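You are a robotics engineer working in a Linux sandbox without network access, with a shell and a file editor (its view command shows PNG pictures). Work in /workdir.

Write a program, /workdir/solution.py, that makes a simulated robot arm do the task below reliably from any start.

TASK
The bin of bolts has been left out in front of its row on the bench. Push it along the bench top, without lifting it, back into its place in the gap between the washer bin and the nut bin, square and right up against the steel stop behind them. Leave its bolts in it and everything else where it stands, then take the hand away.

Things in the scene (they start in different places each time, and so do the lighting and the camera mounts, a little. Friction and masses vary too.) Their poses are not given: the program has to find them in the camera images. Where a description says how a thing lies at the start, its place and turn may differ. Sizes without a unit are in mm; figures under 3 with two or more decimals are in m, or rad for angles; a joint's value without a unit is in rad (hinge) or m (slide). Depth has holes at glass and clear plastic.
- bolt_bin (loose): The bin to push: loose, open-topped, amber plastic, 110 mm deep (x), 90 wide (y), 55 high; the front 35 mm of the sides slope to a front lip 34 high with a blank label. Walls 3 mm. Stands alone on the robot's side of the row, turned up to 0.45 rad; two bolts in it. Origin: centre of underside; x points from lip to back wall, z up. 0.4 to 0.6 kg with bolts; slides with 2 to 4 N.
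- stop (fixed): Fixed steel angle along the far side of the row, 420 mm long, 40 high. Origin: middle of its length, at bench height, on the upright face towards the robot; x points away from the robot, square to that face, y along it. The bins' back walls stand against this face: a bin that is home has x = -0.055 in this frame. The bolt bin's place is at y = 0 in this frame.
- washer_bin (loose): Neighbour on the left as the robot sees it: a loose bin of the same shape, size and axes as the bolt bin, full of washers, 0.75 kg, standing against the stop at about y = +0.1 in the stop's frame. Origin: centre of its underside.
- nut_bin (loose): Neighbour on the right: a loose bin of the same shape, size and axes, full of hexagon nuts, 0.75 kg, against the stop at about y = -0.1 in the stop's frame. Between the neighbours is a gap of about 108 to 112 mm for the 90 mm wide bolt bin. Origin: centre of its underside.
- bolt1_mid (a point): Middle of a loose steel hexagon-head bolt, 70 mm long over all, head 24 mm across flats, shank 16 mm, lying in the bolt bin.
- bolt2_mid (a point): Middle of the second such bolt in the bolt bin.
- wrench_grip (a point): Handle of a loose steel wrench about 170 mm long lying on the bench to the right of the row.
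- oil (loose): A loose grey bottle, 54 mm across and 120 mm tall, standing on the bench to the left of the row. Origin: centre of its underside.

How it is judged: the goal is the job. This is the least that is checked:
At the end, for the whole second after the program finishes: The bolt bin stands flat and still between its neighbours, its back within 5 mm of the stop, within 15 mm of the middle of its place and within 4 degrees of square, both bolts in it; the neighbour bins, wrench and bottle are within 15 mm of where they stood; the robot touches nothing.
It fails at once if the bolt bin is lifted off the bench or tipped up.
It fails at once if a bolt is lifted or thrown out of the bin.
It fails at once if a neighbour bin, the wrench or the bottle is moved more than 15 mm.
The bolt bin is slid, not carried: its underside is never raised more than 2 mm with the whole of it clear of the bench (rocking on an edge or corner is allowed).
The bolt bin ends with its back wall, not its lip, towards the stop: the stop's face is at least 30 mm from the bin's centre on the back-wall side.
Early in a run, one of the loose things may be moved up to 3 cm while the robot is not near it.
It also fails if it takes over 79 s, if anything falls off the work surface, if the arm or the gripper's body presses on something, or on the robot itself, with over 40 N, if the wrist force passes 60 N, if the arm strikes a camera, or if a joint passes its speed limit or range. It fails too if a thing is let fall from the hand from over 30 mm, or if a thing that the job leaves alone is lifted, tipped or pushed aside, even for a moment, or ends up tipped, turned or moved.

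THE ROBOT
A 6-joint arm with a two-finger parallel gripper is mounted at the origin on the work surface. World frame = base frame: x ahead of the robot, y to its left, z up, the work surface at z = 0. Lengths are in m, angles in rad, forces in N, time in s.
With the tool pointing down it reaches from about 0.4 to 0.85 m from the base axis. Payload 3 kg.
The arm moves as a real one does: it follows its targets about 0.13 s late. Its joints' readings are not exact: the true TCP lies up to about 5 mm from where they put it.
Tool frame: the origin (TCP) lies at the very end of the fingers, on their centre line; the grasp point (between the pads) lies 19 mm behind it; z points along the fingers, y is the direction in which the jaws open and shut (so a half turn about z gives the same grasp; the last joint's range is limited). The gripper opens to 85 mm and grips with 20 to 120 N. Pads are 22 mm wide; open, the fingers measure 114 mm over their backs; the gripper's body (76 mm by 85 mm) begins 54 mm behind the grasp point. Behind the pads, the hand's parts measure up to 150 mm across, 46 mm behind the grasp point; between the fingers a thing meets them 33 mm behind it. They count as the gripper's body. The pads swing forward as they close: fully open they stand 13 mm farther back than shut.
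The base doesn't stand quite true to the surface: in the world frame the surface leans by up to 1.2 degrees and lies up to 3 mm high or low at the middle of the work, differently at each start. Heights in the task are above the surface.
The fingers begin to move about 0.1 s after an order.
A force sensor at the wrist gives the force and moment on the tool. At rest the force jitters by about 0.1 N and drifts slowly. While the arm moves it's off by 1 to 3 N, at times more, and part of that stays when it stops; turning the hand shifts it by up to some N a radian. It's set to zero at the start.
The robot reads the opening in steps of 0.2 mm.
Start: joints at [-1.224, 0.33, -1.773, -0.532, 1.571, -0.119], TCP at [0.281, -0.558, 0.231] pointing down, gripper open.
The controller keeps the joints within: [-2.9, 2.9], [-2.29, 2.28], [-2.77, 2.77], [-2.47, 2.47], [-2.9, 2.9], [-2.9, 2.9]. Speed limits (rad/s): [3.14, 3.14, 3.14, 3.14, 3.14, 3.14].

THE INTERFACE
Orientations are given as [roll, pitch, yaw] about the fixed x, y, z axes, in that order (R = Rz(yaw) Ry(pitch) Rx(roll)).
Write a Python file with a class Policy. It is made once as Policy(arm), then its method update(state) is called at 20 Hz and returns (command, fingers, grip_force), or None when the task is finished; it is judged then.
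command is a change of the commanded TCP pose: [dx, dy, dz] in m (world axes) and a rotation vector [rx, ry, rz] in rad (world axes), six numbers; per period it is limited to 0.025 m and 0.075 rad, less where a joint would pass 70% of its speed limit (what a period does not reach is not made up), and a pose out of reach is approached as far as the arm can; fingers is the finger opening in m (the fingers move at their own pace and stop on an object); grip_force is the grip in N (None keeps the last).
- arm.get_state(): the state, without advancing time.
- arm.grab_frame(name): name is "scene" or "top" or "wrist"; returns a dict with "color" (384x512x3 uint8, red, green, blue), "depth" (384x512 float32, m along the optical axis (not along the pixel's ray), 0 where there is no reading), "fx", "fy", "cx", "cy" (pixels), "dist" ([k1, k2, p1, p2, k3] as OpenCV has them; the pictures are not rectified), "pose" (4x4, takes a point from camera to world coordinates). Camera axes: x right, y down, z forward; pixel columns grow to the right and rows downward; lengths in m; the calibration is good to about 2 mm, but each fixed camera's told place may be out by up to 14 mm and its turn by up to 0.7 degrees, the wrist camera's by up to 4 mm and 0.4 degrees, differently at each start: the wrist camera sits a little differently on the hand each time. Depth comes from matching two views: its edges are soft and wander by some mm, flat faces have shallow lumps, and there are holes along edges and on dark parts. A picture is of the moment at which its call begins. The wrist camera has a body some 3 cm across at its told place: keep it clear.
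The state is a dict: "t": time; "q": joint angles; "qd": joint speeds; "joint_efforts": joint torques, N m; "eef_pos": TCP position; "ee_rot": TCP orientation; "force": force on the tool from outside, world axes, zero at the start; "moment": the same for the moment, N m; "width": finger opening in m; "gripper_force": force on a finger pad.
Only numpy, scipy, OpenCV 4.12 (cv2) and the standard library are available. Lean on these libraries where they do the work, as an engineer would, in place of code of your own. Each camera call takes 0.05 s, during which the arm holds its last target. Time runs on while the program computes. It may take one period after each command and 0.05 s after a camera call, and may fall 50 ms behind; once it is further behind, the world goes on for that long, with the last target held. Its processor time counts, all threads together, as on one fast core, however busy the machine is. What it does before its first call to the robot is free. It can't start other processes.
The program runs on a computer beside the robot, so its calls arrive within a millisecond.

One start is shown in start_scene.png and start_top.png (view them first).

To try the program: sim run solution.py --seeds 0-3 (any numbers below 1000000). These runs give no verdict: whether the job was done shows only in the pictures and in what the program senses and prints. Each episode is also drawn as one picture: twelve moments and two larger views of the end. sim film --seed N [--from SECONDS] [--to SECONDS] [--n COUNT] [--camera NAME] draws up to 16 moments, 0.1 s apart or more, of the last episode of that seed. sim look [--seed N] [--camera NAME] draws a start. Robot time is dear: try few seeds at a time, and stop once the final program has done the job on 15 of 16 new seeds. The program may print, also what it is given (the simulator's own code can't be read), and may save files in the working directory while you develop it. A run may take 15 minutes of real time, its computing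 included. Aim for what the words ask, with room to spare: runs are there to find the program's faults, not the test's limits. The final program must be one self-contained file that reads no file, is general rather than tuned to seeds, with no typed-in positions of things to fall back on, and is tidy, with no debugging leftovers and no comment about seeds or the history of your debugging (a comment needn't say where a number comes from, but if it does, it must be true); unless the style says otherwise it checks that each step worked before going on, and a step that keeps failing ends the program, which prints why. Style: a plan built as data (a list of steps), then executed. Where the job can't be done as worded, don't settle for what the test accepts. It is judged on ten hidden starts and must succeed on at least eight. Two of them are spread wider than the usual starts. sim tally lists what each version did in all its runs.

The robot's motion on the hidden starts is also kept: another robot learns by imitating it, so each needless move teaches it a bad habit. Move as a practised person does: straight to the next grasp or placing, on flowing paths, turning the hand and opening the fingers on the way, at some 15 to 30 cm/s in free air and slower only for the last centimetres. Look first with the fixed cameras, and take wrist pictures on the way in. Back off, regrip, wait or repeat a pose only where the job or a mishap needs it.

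View /workdir/start_scene.png

View /workdir/start_top.png

```bash
cd /workdir; ls -la; sim --help; sim run --help; sim look --help; sim film --help; nproc; python3 -c "import cv2,scipy,matplotlib;print(1)"
```

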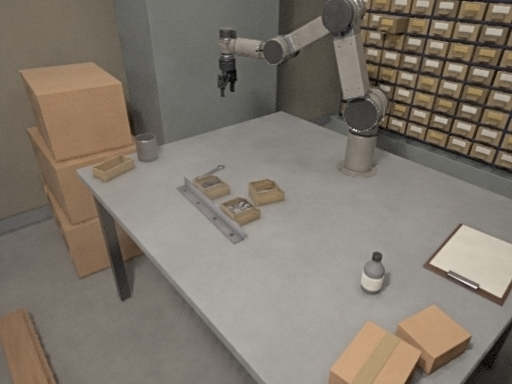

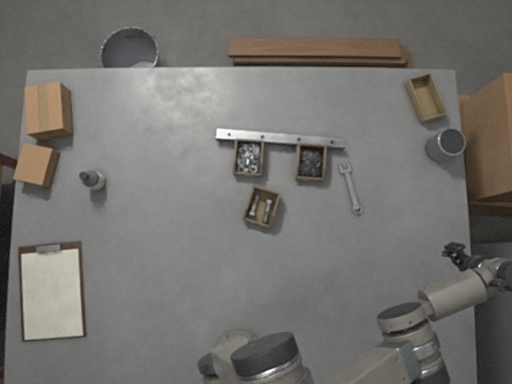

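```text
total 516
drwxr-xr-x  3 agent agent   4096 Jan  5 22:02 .
drwxr-xr-x 23 root  root    4096 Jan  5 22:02 ..
drwxr-xr-x  2 agent agent   4096 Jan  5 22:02 pics
-rw-r--r--  1 agent agent 269934 Jan  1  1970 start_scene.png
-rw-r--r--  1 agent agent 244507 Jan  1  1970 start_top.png
usage: sim [-h] {run,look,film,tally} ...

positional arguments:
  {run,look,film,tally}

options:
  -h, --help            show this help message and exit
usage: sim run [-h] [--seeds SEEDS] [--film] program

positional arguments:
  program

options:
  -h, --help     show this help message and exit
  --seeds SEEDS
  --film
usage: sim look [-h] [--seed SEED] [--camera CAMERA]

options:
  -h, --help       show this help message and exit
  --seed SEED
  --camera CAMERA
usage: sim film [-h] [--seed SEED] [--from START] [--to STOP] [--n N]
                [--camera CAMERA]

options:
  -h, --help       show this help message and exit
  --seed SEED
  --from START
  --to STOP
  --n N
  --camera CAMERA
4
Traceback (most recent call last):
  File "<string>", line 1, in <module>
    import cv2,scipy,matplotlib;print(1)
    ^^^^^^^^^^^^^^^^^^^^^^^^^^^
ModuleNotFoundError: No module named 'matplotlib'
```

```bash
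cd /workdir; mkdir -p data; cat > grab.py <<'E'
import numpy as np, pickle, time
class Policy:
    def __init__(s, arm):
        s.arm=arm
    def update(s, st):
        d={n:s.arm.grab_frame(n) for n in ("top","scene","wrist")}
        d['top2']=s.arm.grab_frame('top')
        d['st']=st
        import os
        k=int(abs(d['top']['pose'][0,3])*1e7)%100000
        pickle.dump(d,open(f'/workdir/data/g{k}.pkl','wb'))
        print(k,st)
        for n in ("top","scene","wrist"): print(n,{a:np.round(b,4) for a,b in d[n].items() if a not in('color','depth')})
        return None
E
sim run grab.py --seeds 0-3; ls data pics; for s in 4 5 6 7 8 9; do sim look --seed $s --camera top; done
```

```text
seed 0: ran (1.5 s)
  peaks (forces smoothed over 0.04 s; joint_speed as a share of its limit): {'wrist_N': 0.02, 'joint_speed': 0.0}
  printed:
    15117 {'t': 0.0, 'q': array([-1.22392249,  0.33037049, -1.7732369 , -0.53166178,  1.57080007,
           -0.11906278]), 'qd': array([ 1.44805579e-03, -8.66409381e-04, -2.99200244e-03, -1.48025577e-03,
           -2.54505440e-03,  2.08973826e-05]), 'joint_efforts': array([-1.87893541e-01, -4.91016606e+01,  2.31621982e+01, -5.67135841e+00,
           -4.88885156e-03,  8.14102802e-03]), 'eef_pos': array([ 0.28066755, -0.55818461,  0.23075765]), 'ee_rot': array([-3.14145243e+00,  1.14070236e-03, -1.10485962e+00]), 'force': array([0., 0., 0.]), 'moment': array([-2.87080981e-05, -4.03932112e-04,  2.44342735e-04]), 'gripper_force': 0.0, 'width': 0.08537700000000001}
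    top {'fx': np.float64(398.5961), 'fy': np.float64(398.5961), 'cx': np.float64(259.1775), 'cy': np.float64(189.9309), 'dist': array([-0.0817,  0.    ,  0.    ,  0.    ,  0.    ]), 'pose': array([[-0.013 , -0.9899,  0.1415,  0.3515],
           [-0.9999,  0.0143,  0.0081, -0.0657],
           [-0.0101, -0.1414, -0.9899,  1.2559],
           [ 0.    ,  0.    ,  0.    ,  1.    ]])}
    scene {'fx': np.float64(376.2693), 'fy': np.float64(376.2693), 'cx': np.float64(258.0897), 'cy': np.float64(188.8024), 'dist': array([0.0216, 0.    , 0.    , 0.    , 0.    ]), 'pose': array([[-0.7713,  0.3377, -0.5395,  1.242 ],
           [ 0.6361,  0.4381, -0.6352,  0.8372],
           [ 0.0219, -0.8331, -0.5527,  0.7998],
           [ 0.    ,  0.    ,  0.    ,  1.    ]])}
    wrist {'fx': np.float64(362.5383), 'fy': np.float64(362.5383), 'cx': np.float64(256.8209), 'cy': np.float64(194.609), 'dist': array([-0.0369,  0.    ,  0.    ,  0.    ,  0.    ]), 'pose': array([[-0.8937, -0.429 , -0.1314,  0.331 ],
           [-0.4486,  0.8552,  0.2594, -0.6142],
           [ 0.0011,  0.2908, -0.9568,  0.3745],
           [ 0.    ,  0.    ,  0.    ,  1.    ]])}
seed 1: ran (1.5 s)
  peaks (forces smoothed over 0.04 s; joint_speed as a share of its limit): {'wrist_N': 0.02, 'joint_speed': 0.0}
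  printed:
    47068 {'t': 0.0, 'q': array([-1.22421008,  0.33039755, -1.77327699, -0.53169116,  1.57080473,
           -0.11898499]), 'qd': array([-5.05317222e-04,  6.00367237e-04, -2.79232305e-03, -3.64409076e-05,
            3.48474073e-03,  2.75530066e-03]), 'joint_efforts': array([ 6.07105338e-01, -4.93198892e+01,  2.81895400e+01, -5.66205311e+00,
            3.62044355e-02,  1.89357305e-02]), 'eef_pos': array([ 0.28050459, -0.55825548,  0.2307275 ]), 'ee_rot': array([-3.14144340e+00,  1.17766352e-03, -1.10522501e+00]), 'force': array([0., 0., 0.]), 'moment': array([0.0046818 , 0.00312102, 0.00176415]), 'gripper_force': 0.0, 'width': 0.08537700000000001}
    top {'fx': np.float64(398.5961), 'fy': np.float64(398.5961), 'cx': np.float64(259.1775), 'cy': np.float64(189.9309), 'dist': array([-0.0817,  0.    ,  0.    ,  0.    ,  0.    ]), 'pose': array([[-0.0198, -0.9907,  0.1343,  0.3447],
           [-0.9998,  0.0207,  0.0051, -0.0367],
           [-0.0079, -0.1342, -0.9909,  1.2709],
           [ 0.    ,  0.    ,  0.    ,  1.    ]])}
    scene {'fx': np.float64(376.2693), 'fy': np.float64(376.2693), 'cx': np.float64(258.0897), 'cy': np.float64(188.8024), 'dist': array([0.0216, 0.    , 0.    , 0.    , 0.    ]), 'pose': array([[-0.7628,  0.329 , -0.5567,  1.2601],
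           [ 0.6464,  0.4145, -0.6406,  0.8277],
           [ 0.02  , -0.8485, -0.5288,  0.7281],
           [ 0.    ,  0.    ,  0.    ,  1.    ]])}
    wrist {'fx': np.float64(362.5383), 'fy': np.float64(362.5383), 'cx': np.float64(256.8209), 'cy': np.float64(194.609), 'dist': array([-0.0369,  0.    ,  0.    ,  0.    ,  0.    ]), 'pose': array([[-0.8939, -0.4287, -0.1313,  0.3308],
           [-0.4484,  0.8554,  0.2594, -0.6143],
           [ 0.0011,  0.2908, -0.9568,  0.3745],
           [ 0.    ,  0.    ,  0.    ,  1.    ]])}
seed 2: ran (1.5 s)
  peaks (forces smoothed over 0.04 s; joint_speed as a share of its limit): {'wrist_N': 0.02, 'joint_speed': 0.0}
  printed:
    76114 {'t': 0.0, 'q': array([-1.22378663,  0.33039827, -1.77325894, -0.53166407,  1.57077735,
           -0.11896171]), 'qd': array([-0.00108482, -0.00131508,  0.00155637,  0.00113965,  0.00177096,
           -0.00229784]), 'joint_efforts': array([-2.47694741e+00, -3.72627753e+01,  2.31747363e+01, -5.67435057e+00,
           -7.43333436e-03, -1.47308010e-02]), 'eef_pos': array([ 0.28073539, -0.55813952,  0.23072986]), 'ee_rot': array([-3.14146945e+00,  1.19060627e-03, -1.10482484e+00]), 'force': array([0., 0., 0.]), 'moment': array([-7.18709858e-05,  6.80163670e-04,  5.12906970e-04]), 'gripper_force': 0.0, 'width': 0.08537700000000001}
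    top {'fx': np.float64(398.5961), 'fy': np.float64(398.5961), 'cx': np.float64(259.1775), 'cy': np.float64(189.9309), 'dist': array([-0.0817,  0.    ,  0.    ,  0.    ,  0.    ]), 'pose': array([[ 0.0131, -0.9881,  0.1535,  0.3376],
           [-0.9999, -0.0144, -0.0075, -0.0428],
           [ 0.0096, -0.1534, -0.9881,  1.2812],
           [ 0.    ,  0.    ,  0.    ,  1.    ]])}
    scene {'fx': np.float64(376.2693), 'fy': np.float64(376.2693), 'cx': np.float64(258.0897), 'cy': np.float64(188.8024), 'dist': array([0.0216, 0.    , 0.    , 0.    , 0.    ]), 'pose': array([[-0.7669,  0.3606, -0.5309,  1.2558],
           [ 0.6417,  0.416 , -0.6443,  0.8479],
           [-0.0115, -0.8348, -0.5505,  0.7798],
           [ 0.    ,  0.    ,  0.    ,  1.    ]])}
    wrist {'fx': np.float64(362.5383), 'fy': np.float64(362.5383), 'cx': np.float64(256.8209), 'cy': np.float64(194.609), 'dist': array([-0.0369,  0.    ,  0.    ,  0.    ,  0.    ]), 'pose': array([[-0.8937, -0.429 , -0.1314,  0.331 ],
           [-0.4487,  0.8552,  0.2594, -0.6142],
           [ 0.0011,  0.2908, -0.9568,  0.3745],
           [ 0.    ,  0.    ,  0.    ,  1.    ]])}
seed 3: ran (1.5 s)
  peaks (forces smoothed over 0.04 s; joint_speed as a share of its limit): {'wrist_N': 0.02, 'joint_speed': 0.0}
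  printed:
    88376 {'t': 0.0, 'q': array([-1.22376518,  0.33039428, -1.77328584, -0.53166827,  1.5708513 ,
           -0.11900071]), 'qd': array([-0.00151776,  0.0016131 ,  0.00029713,  0.0019063 , -0.00063026,
           -0.00167748]), 'joint_efforts': array([-7.63183277e-01, -4.95658127e+01,  2.30213087e+01, -5.63717349e+00,
           -9.93802196e-03, -2.92948029e-03]), 'eef_pos': array([ 0.28075998, -0.55811907,  0.23071978]), 'ee_rot': array([-3.14139377e+00,  1.20039545e-03, -1.10476438e+00]), 'force': array([0., 0., 0.]), 'moment': array([-0.00368572,  0.00057729,  0.00280972]), 'gripper_force': 0.0, 'width': 0.08537700000000001}
    top {'fx': np.float64(398.5961), 'fy': np.float64(398.5961), 'cx': np.float64(259.1775), 'cy': np.float64(189.9309), 'dist': array([-0.0817,  0.    ,  0.    ,  0.    ,  0.    ]), 'pose': array([[ 0.0237, -0.9902,  0.1378,  0.3288],
           [-0.9997, -0.0224,  0.0105, -0.0486],
           [-0.0073, -0.138 , -0.9904,  1.2757],
           [ 0.    ,  0.    ,  0.    ,  1.    ]])}
    scene {'fx': np.float64(376.2693), 'fy': np.float64(376.2693), 'cx': np.float64(258.0897), 'cy': np.float64(188.8024), 'dist': array([0.0216, 0.    , 0.    , 0.    , 0.    ]), 'pose': array([[-0.7695,  0.3662, -0.5232,  1.2449],
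           [ 0.6383,  0.4141, -0.6489,  0.8405],
           [-0.021 , -0.8333, -0.5524,  0.7846],
           [ 0.    ,  0.    ,  0.    ,  1.    ]])}
    wrist {'fx': np.float64(362.5383), 'fy': np.float64(362.5383), 'cx': np.float64(256.8209), 'cy': np.float64(194.609), 'dist': array([-0.0369,  0.    ,  0.    ,  0.    ,  0.    ]), 'pose': array([[-0.8937, -0.4291, -0.1315,  0.331 ],
           [-0.4487,  0.8552,  0.2594, -0.6142],
           [ 0.0011,  0.2908, -0.9568,  0.3745],
           [ 0.    ,  0.    ,  0.    ,  1.    ]])}
4 run
data:
g15117.pkl
g47068.pkl
g76114.pkl
g88376.pkl

pics:
picture: /workdir/pics/look_1.png
picture: /workdir/pics/look_2.png
picture: /workdir/pics/look_3.png
picture: /workdir/pics/look_4.png
picture: /workdir/pics/look_5.png
picture: /workdir/pics/look_6.png
```

```bash
cd /workdir; python3 -c "
import cv2,numpy as np,pickle,glob
ims=[cv2.imread(f'pics/look_{i}.png') for i in range(1,7)];print(ims[0].shape)
cv2.imwrite('pics/a.png',np.vstack([np.hstack(ims[:3]),np.hstack(ims[3:])]))
o=[]
for f in sorted(glob.glob('data/g*')):
    d=pickle.load(open(f,'rb'))['top']
    c=d['color'][100:260,160:380,::-1]; z=d['depth'][100:260,160:380]
    v,u=np.mgrid[100:260,160:380]
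    p=cv2.undistortPoints(np.stack([u,v],-1).reshape(-1,1,2).astype(float),np.array([[d['fx'],0,d['cx']],[0,d['fy'],d['cy']],[0,0,1]]),np.array(d['dist'])).reshape(160,220,2)
    P=np.dstack([p,np.ones_like(z)])*z[...,None]@d['pose'][:3,:3].T+d['pose'][:3,3]
    h=cv2.applyColorMap(np.clip((P[...,2]+.02)/.09*255,0,255).astype('u1'),cv2.COLORMAP_JET);h[z==0]=0
    o.append(cv2.resize(np.hstack([c,h]),None,fx=2,fy=2,interpolation=0))
cv2.imwrite('pics/b.png',np.vstack([np.hstack(o[:2]),np.hstack(o[2:])]))
d=pickle.load(open(f,'rb'))['wrist'];cv2.imwrite('pics/c.png',d['color'][...,::-1])
"
```

View /workdir/pics/a.png

View /workdir/pics/b.png

View /workdir/pics/c.png

```text
(384, 512, 3)
```

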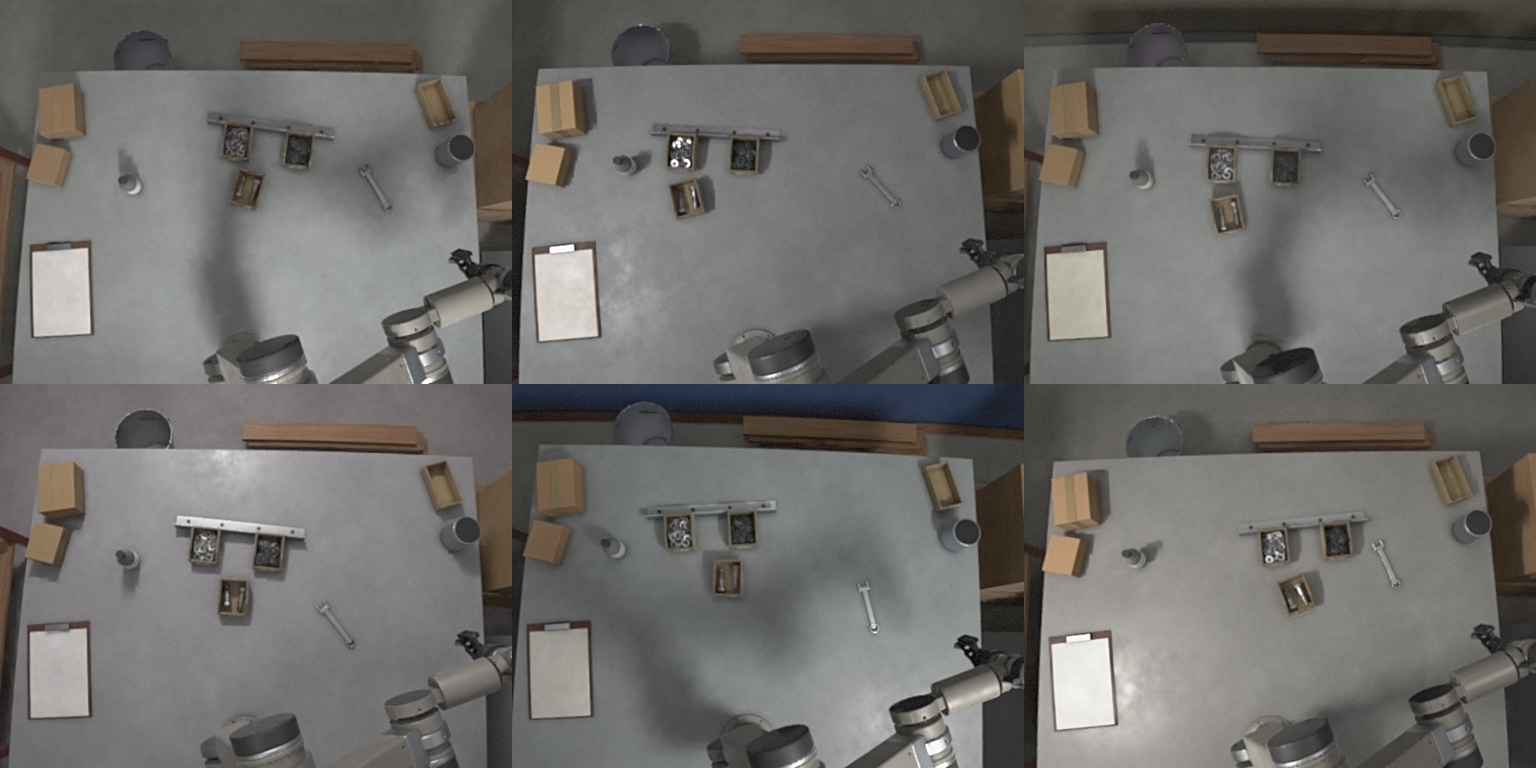

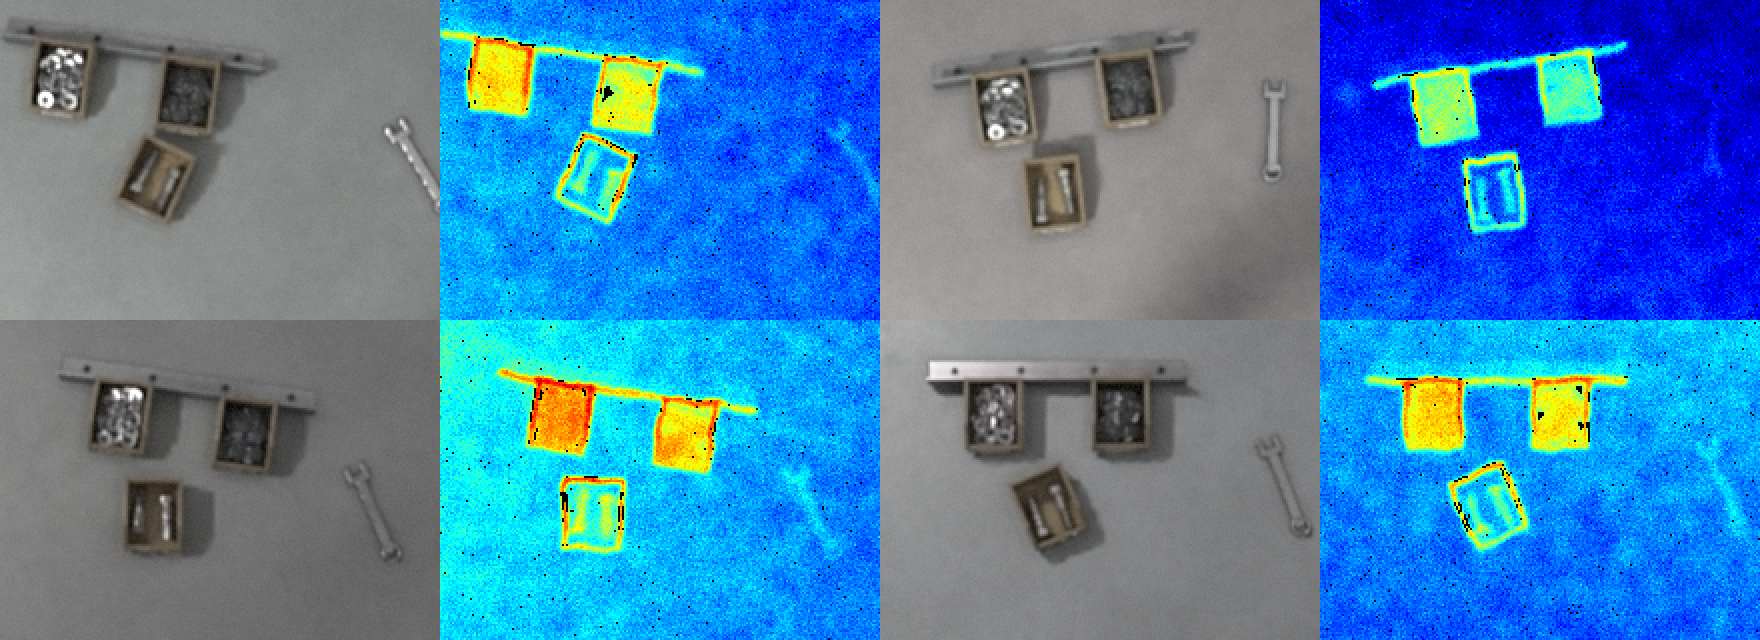

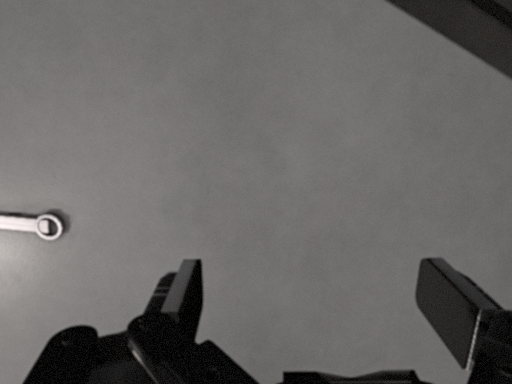

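```bash
cd /workdir; cat > coarse.py <<'E'
import numpy as np, cv2
from scipy.spatial.transform import Rotation
HX,HY,BIN_H,LIP_H,SLOPE=0.055,0.045,0.055,0.034,0.035
def rot2(a):
    c,s=np.cos(a),np.sin(a); return np.array([[c,-s],[s,c]])
def intr(f): return np.array([[f['fx'],0,f['cx']],[0,f['fy'],f['cy']],[0,0,1.]]),np.asarray(f['dist'],float)
def cloud(f,stride=1):
    v,u=np.nonzero(f['depth'][::stride,::stride]>0); v,u=v*stride,u*stride
    r=cv2.undistortPoints(np.c_[u,v].astype(np.float32)[:,None],*intr(f))[:,0]
    p=np.c_[r,np.ones(len(r))]*f['depth'][v,u,None]
    T=np.asarray(f['pose']); return p@T[:3,:3].T+T[:3,3]
def plane(p):
    A=np.c_[p[:,:2],np.ones(len(p))]; k=np.array([0,0,np.median(p[:,2])])
    for tol in (.02,.01,.006,.005):
        m=abs(p[:,2]-A@k)<tol; k=np.linalg.lstsq(A[m],p[m,2],rcond=None)[0]
    return k
CELL=.004
def match(hm,org,shape,half,angles,allowed=None):
    n=np.round(np.array(half)/CELL).astype(int)
    g=np.stack(np.mgrid[-n[0]:n[0]+1,-n[1]:n[1]+1],-1)*CELL
    pad=cv2.copyMakeBorder(hm,n[0],n[0],n[1],n[1],cv2.BORDER_CONSTANT)
    best=(-9,None)
    for a in angles:
        q=g@rot2(a); t=cv2.GaussianBlur(shape(q[...,0],q[...,1]).astype('f4'),(0,0),.8)
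        e=(t*t).sum()
        s=1-cv2.matchTemplate(pad,t,cv2.TM_SQDIFF)/e
        if allowed is not None: s[~allowed]=-9
        i=np.unravel_index(s.argmax(),s.shape)
        if s[i]>best[0]: best=(s[i],np.r_[org+np.array(i)*CELL,a])
    return best
def row_shape(x,y):
    return np.maximum(.04*((abs(x+HX)<HX)&(abs(abs(y)-.1)<HY)),.03*((abs(x-.002)<.005)&(abs(y)<.21)))
def bin_shape(x,y):
    d=np.maximum(abs(x)-HX,abs(y)-HY)
    return np.where(d>.002,0,np.where(d<-.007,.012,.8*np.interp(x,[-HX,-HX+SLOPE],[LIP_H,BIN_H])))
def survey(f):
    p=cloud(f); org=np.array([.2,-.5]); n=(185,250)
    ij=np.round((p[:,:2]-org)/CELL).astype(int)
    m=(ij>=0).all(1)&(ij<n).all(1)&(abs(p[:,2])<.1); p,ij=p[m],ij[m]
    k=plane(p[::7]); h=np.clip(p[:,2]-p[:,:2]@k[:2]-k[2],0,BIN_H)
    idx=ij[:,0]*n[1]+ij[:,1]
    S,N=[cv2.GaussianBlur(np.bincount(idx,w,n[0]*n[1]).reshape(n).astype('f4'),(0,0),.6) for w in (h,None)]
    hm=S/(N+1e-3)
    s1,row=match(hm,org,row_shape,(.17,.23),np.arange(-.45,.46,.03))
    q=(np.stack(np.indices(n),-1)*CELL+org-row[:2])@rot2(row[2])
    hm2=hm*(cv2.dilate(row_shape(q[...,0],q[...,1]),np.ones((3,3)))==0)
    s2,b=match(hm2,org,bin_shape,(.08,.08),row[2]+np.arange(-.8,.81,.05),(q[...,0]<-.1)&(abs(q[...,1])<.3))
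    return row,b,k,s1,s2
E
cat > t1.py <<'E'
from coarse import *
import pickle,glob,time
o=[]
for f in sorted(glob.glob('data/g*')):
    d=pickle.load(open(f,'rb'));t=time.process_time()
    row,b,k,s1,s2=survey(d['top']);print(row.round(3),b.round(3),((b[:2]-row[:2])@rot2(row[2])).round(3),round(b[2]-row[2],2),k.round(4),s1,s2,time.process_time()-t)
    p=cloud(d['wrist'],2);p=p[abs(p[:,2])<.05];k=plane(p);print('  wrist plane',k,np.std(p[:,2]-p[:,:2]@k[:2]-k[2]))
    w=d['wrist'];o.append(np.hstack([w['color'][200:,:,::-1],cv2.applyColorMap(np.clip(w['depth'][200:]/.25*255,0,255).astype('u1'),2)]))
cv2.imwrite('pics/a.png',np.vstack(o))
E
python3 t1.py; python3 -c "import mujoco"
```

View /workdir/pics/a.png

```text
[ 0.736  0.052 -0.15 ] [ 0.536  0.012 -0.4  ] [-0.192 -0.069] -0.25 [-0.0035  0.0131  0.0054] 0.8302772 0.82554865 0.4497075130000001
  wrist plane [-0.00127908  0.02023722  0.00914088] 0.0015729708880386649
[ 0.708 -0.004  0.15 ] [0.496 0.008 0.15 ] [-0.208  0.044] 0.0 [-0.0202  0.0089  0.0035] 0.8427179 0.83992213 0.4070667539999999
  wrist plane [-0.02139593  0.00662521  0.01320576] 0.0016514275243947178
[ 0.708 -0.032 -0.12 ] [0.512 0.02  0.03 ] [-0.201  0.028] 0.15 [0.0074 0.0165 0.0059] 0.8588631 0.78980905 0.41493693899999995
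  wrist plane [-0.00449386  0.01769021  0.00130393] 0.001696994570633122
[0.7   0.004 0.03 ] [0.496 0.012 0.48 ] [-0.204  0.014] 0.45 [ 0.0169 -0.0019 -0.0053] 0.8498416 0.8141434 0.43756110700000006
  wrist plane [ 0.01633681  0.01420345 -0.00604096] 0.0017806173920770505
```

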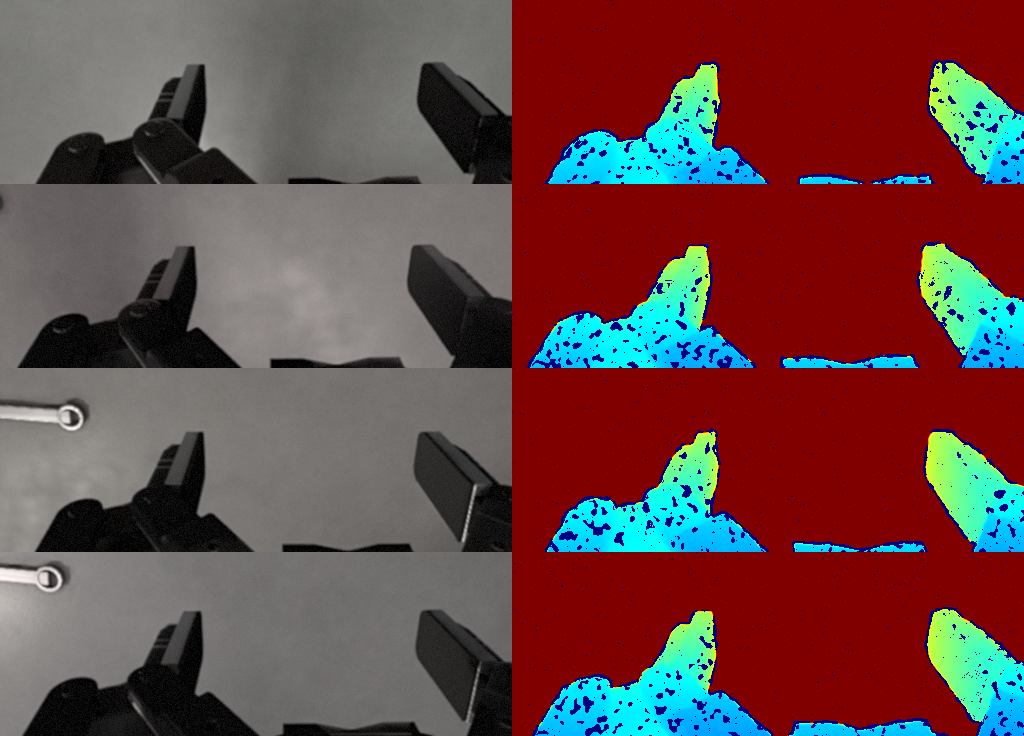

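```bash
cd /workdir; cat coarse.py > exp1.py; cat >> exp1.py <<'E'
import pickle
class Policy:
    def __init__(s,arm): s.arm=arm; s.g=s.run(); s.log=[]; s.fr=[]; s.w=.06
    def update(s,st):
        s.st=st; c=next(s.g,None); s.log.append((st,s.p.copy()))
        if c is None: pickle.dump((s.log,s.fr,s.sv),open('/workdir/data/e%d.pkl'%s.id,'wb'))
        return c
    def go(s,p,T,every=.5):
        p0=s.p.copy();t0=s.arm.get_state()['t'];p=np.array(p);tl=t0
        while True:
            t=s.arm.get_state()['t']
            if t-tl>=every: s.snap(); tl=t
            u=min(1,(s.arm.get_state()['t']+.05-t0)/T)
            d=p0+(p-p0)*(3*u*u-2*u**3)-s.p
            d/=max(1,np.linalg.norm(d[:3])/.024,abs(d[3])/.07)
            s.p+=d
            yield np.r_[d[:3],0,0,d[3]],s.w,20
            if u>=1 and abs(p-s.p).max()<1e-6: break
        for i in range(5): yield np.zeros(6),s.w,20
        s.snap()
    def snap(s): st=s.arm.get_state(); s.fr.append((st,s.arm.grab_frame('wrist')))
    def run(s):
        s.p=np.r_[s.st['eef_pos'],s.st['ee_rot'][2]]
        f=s.arm.grab_frame('top'); s.id=int(abs(f['pose'][0,3])*1e7)%100000
        s.snap()
        s.sv=row,b,k,_,_=survey(f); print(s.sv,s.arm.get_state()['t'])
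        rel=(b[:2]-row[:2])@rot2(row[2]); sg=np.sign(rel[1])
        side=b[:2]+rot2(b[2])@[0,sg*.09]; yaw=b[2]-sg*np.pi/2
        yield from s.go([*side,.16,yaw],3.5)
        p=cloud(s.fr[-1][1],4);k=plane(p[abs(p[:,2])<.02]);print(k)
        z=lambda q:q@k[:2]+k[2]
        yield from s.go([*side,z(side)+.012,yaw],1.5)
        e=side+rot2(b[2])@[0,-sg*(.03+abs(rel[1]))]
        yield from s.go([*e,z(e)+.012,yaw],3)
        e2=e+rot2(b[2])@[0,sg*.02]
        yield from s.go([*e2,.09,yaw],1)
        c=e+rot2(b[2])@[0,-sg*.056]
        fr=c+rot2(b[2])@[-.09,0]
        yield from s.go([*fr,.09,b[2]],2)
        yield from s.go([*fr,z(fr)+.008,b[2]],1)
        e=c+rot2(b[2])@[-.04,0]
        yield from s.go([*e,z(e)+.008,b[2]+.2],2)
        yield from s.go([.3,0,.03,0],3,9)
        print(s.st)
E
sim run exp1.py --seeds 0;sim run exp1.py --seeds 5; ls data pics
```

```text
seed 0: ran (20.97 s, 0.07 s of it while the program computed)
  peaks (forces smoothed over 0.04 s; joint_speed as a share of its limit): {'wrist_N': 15.93, 'joint_speed': 0.48}
  printed:
    (array([ 0.736,  0.052, -0.15 ]), array([ 0.536,  0.012, -0.4  ]), array([-0.00353647,  0.01312899,  0.00539514]), np.float32(0.8302772), np.float32(0.82554865)) 0.175
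    [-0.00988642  0.01351064  0.00925362]
    {'t': 19.625, 'q': array([-0.19406811,  0.71291372, -2.77334665, -1.88482921,  1.56173168,
           -0.19376846]), 'qd': array([-0.00190934,  0.00088296, -0.02282809,  0.00256381, -0.00062385,
           -0.00106703]), 'joint_efforts': array([-15.59591892, -39.69525621, -16.91029513,   1.54157793,
            -1.53328392,  -1.32858651]), 'eef_pos': array([0.36252108, 0.00226274, 0.0190681 ]), 'ee_rot': array([ 3.13859849e+00,  3.18068088e-02, -2.08405601e-04]), 'force': array([-3.66458178, -1.19803023,  0.13902005]), 'moment': array([-0.05616065,  0.10275433,  0.03182451]), 'gripper_force': 0.0, 'width': 0.059974}
seed 0 drawn, picture: /workdir/pics/film_5_0.png
1 run
seed 5: ran (20.88 s, 0.08 s of it while the program computed)
  peaks (forces smoothed over 0.04 s; joint_speed as a share of its limit): {'wrist_N': 26.95, 'joint_speed': 0.47}
  printed:
    (array([ 0.692,  0.132, -0.06 ]), array([0.496, 0.216, 0.24 ]), array([-0.00190058,  0.01758005, -0.00905097]), np.float32(0.8110197), np.float32(0.8040321)) 0.1833
    [-0.0059797  0.0095495  0.0027836]
    {'t': 19.5333, 'q': array([-0.18874853,  0.71839485, -2.77315249, -1.89201936,  1.56390218,
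           -0.18843708]), 'qd': array([-3.73297435e-04, -1.06294810e-03,  2.18090922e-05,  5.00486275e-04,
           -2.26946401e-03,  1.88595144e-04]), 'joint_efforts': array([-15.98767804, -56.64601591, -19.54107127,   1.95059047,
            -1.52452905,   1.33771871]), 'eef_pos': array([0.36296605, 0.00460426, 0.01875782]), 'ee_rot': array([ 3.14020417e+00,  2.95143521e-02, -2.32890926e-04]), 'force': array([-0.70928327, -1.35759316,  0.06214905]), 'moment': array([-0.08574388,  0.02460967,  0.05689217]), 'gripper_force': 0.0, 'width': 0.059974}
seed 5 drawn, picture: /workdir/pics/film_6_5.png
1 run
data:
e15117.pkl
e82467.pkl
g15117.pkl
g47068.pkl
g76114.pkl
g88376.pkl

pics:
a.png
b.png
c.png
film_5_0.png
film_6_5.png
look_1.png
look_2.png
look_3.png
look_4.png
look_5.png
look_6.png
```

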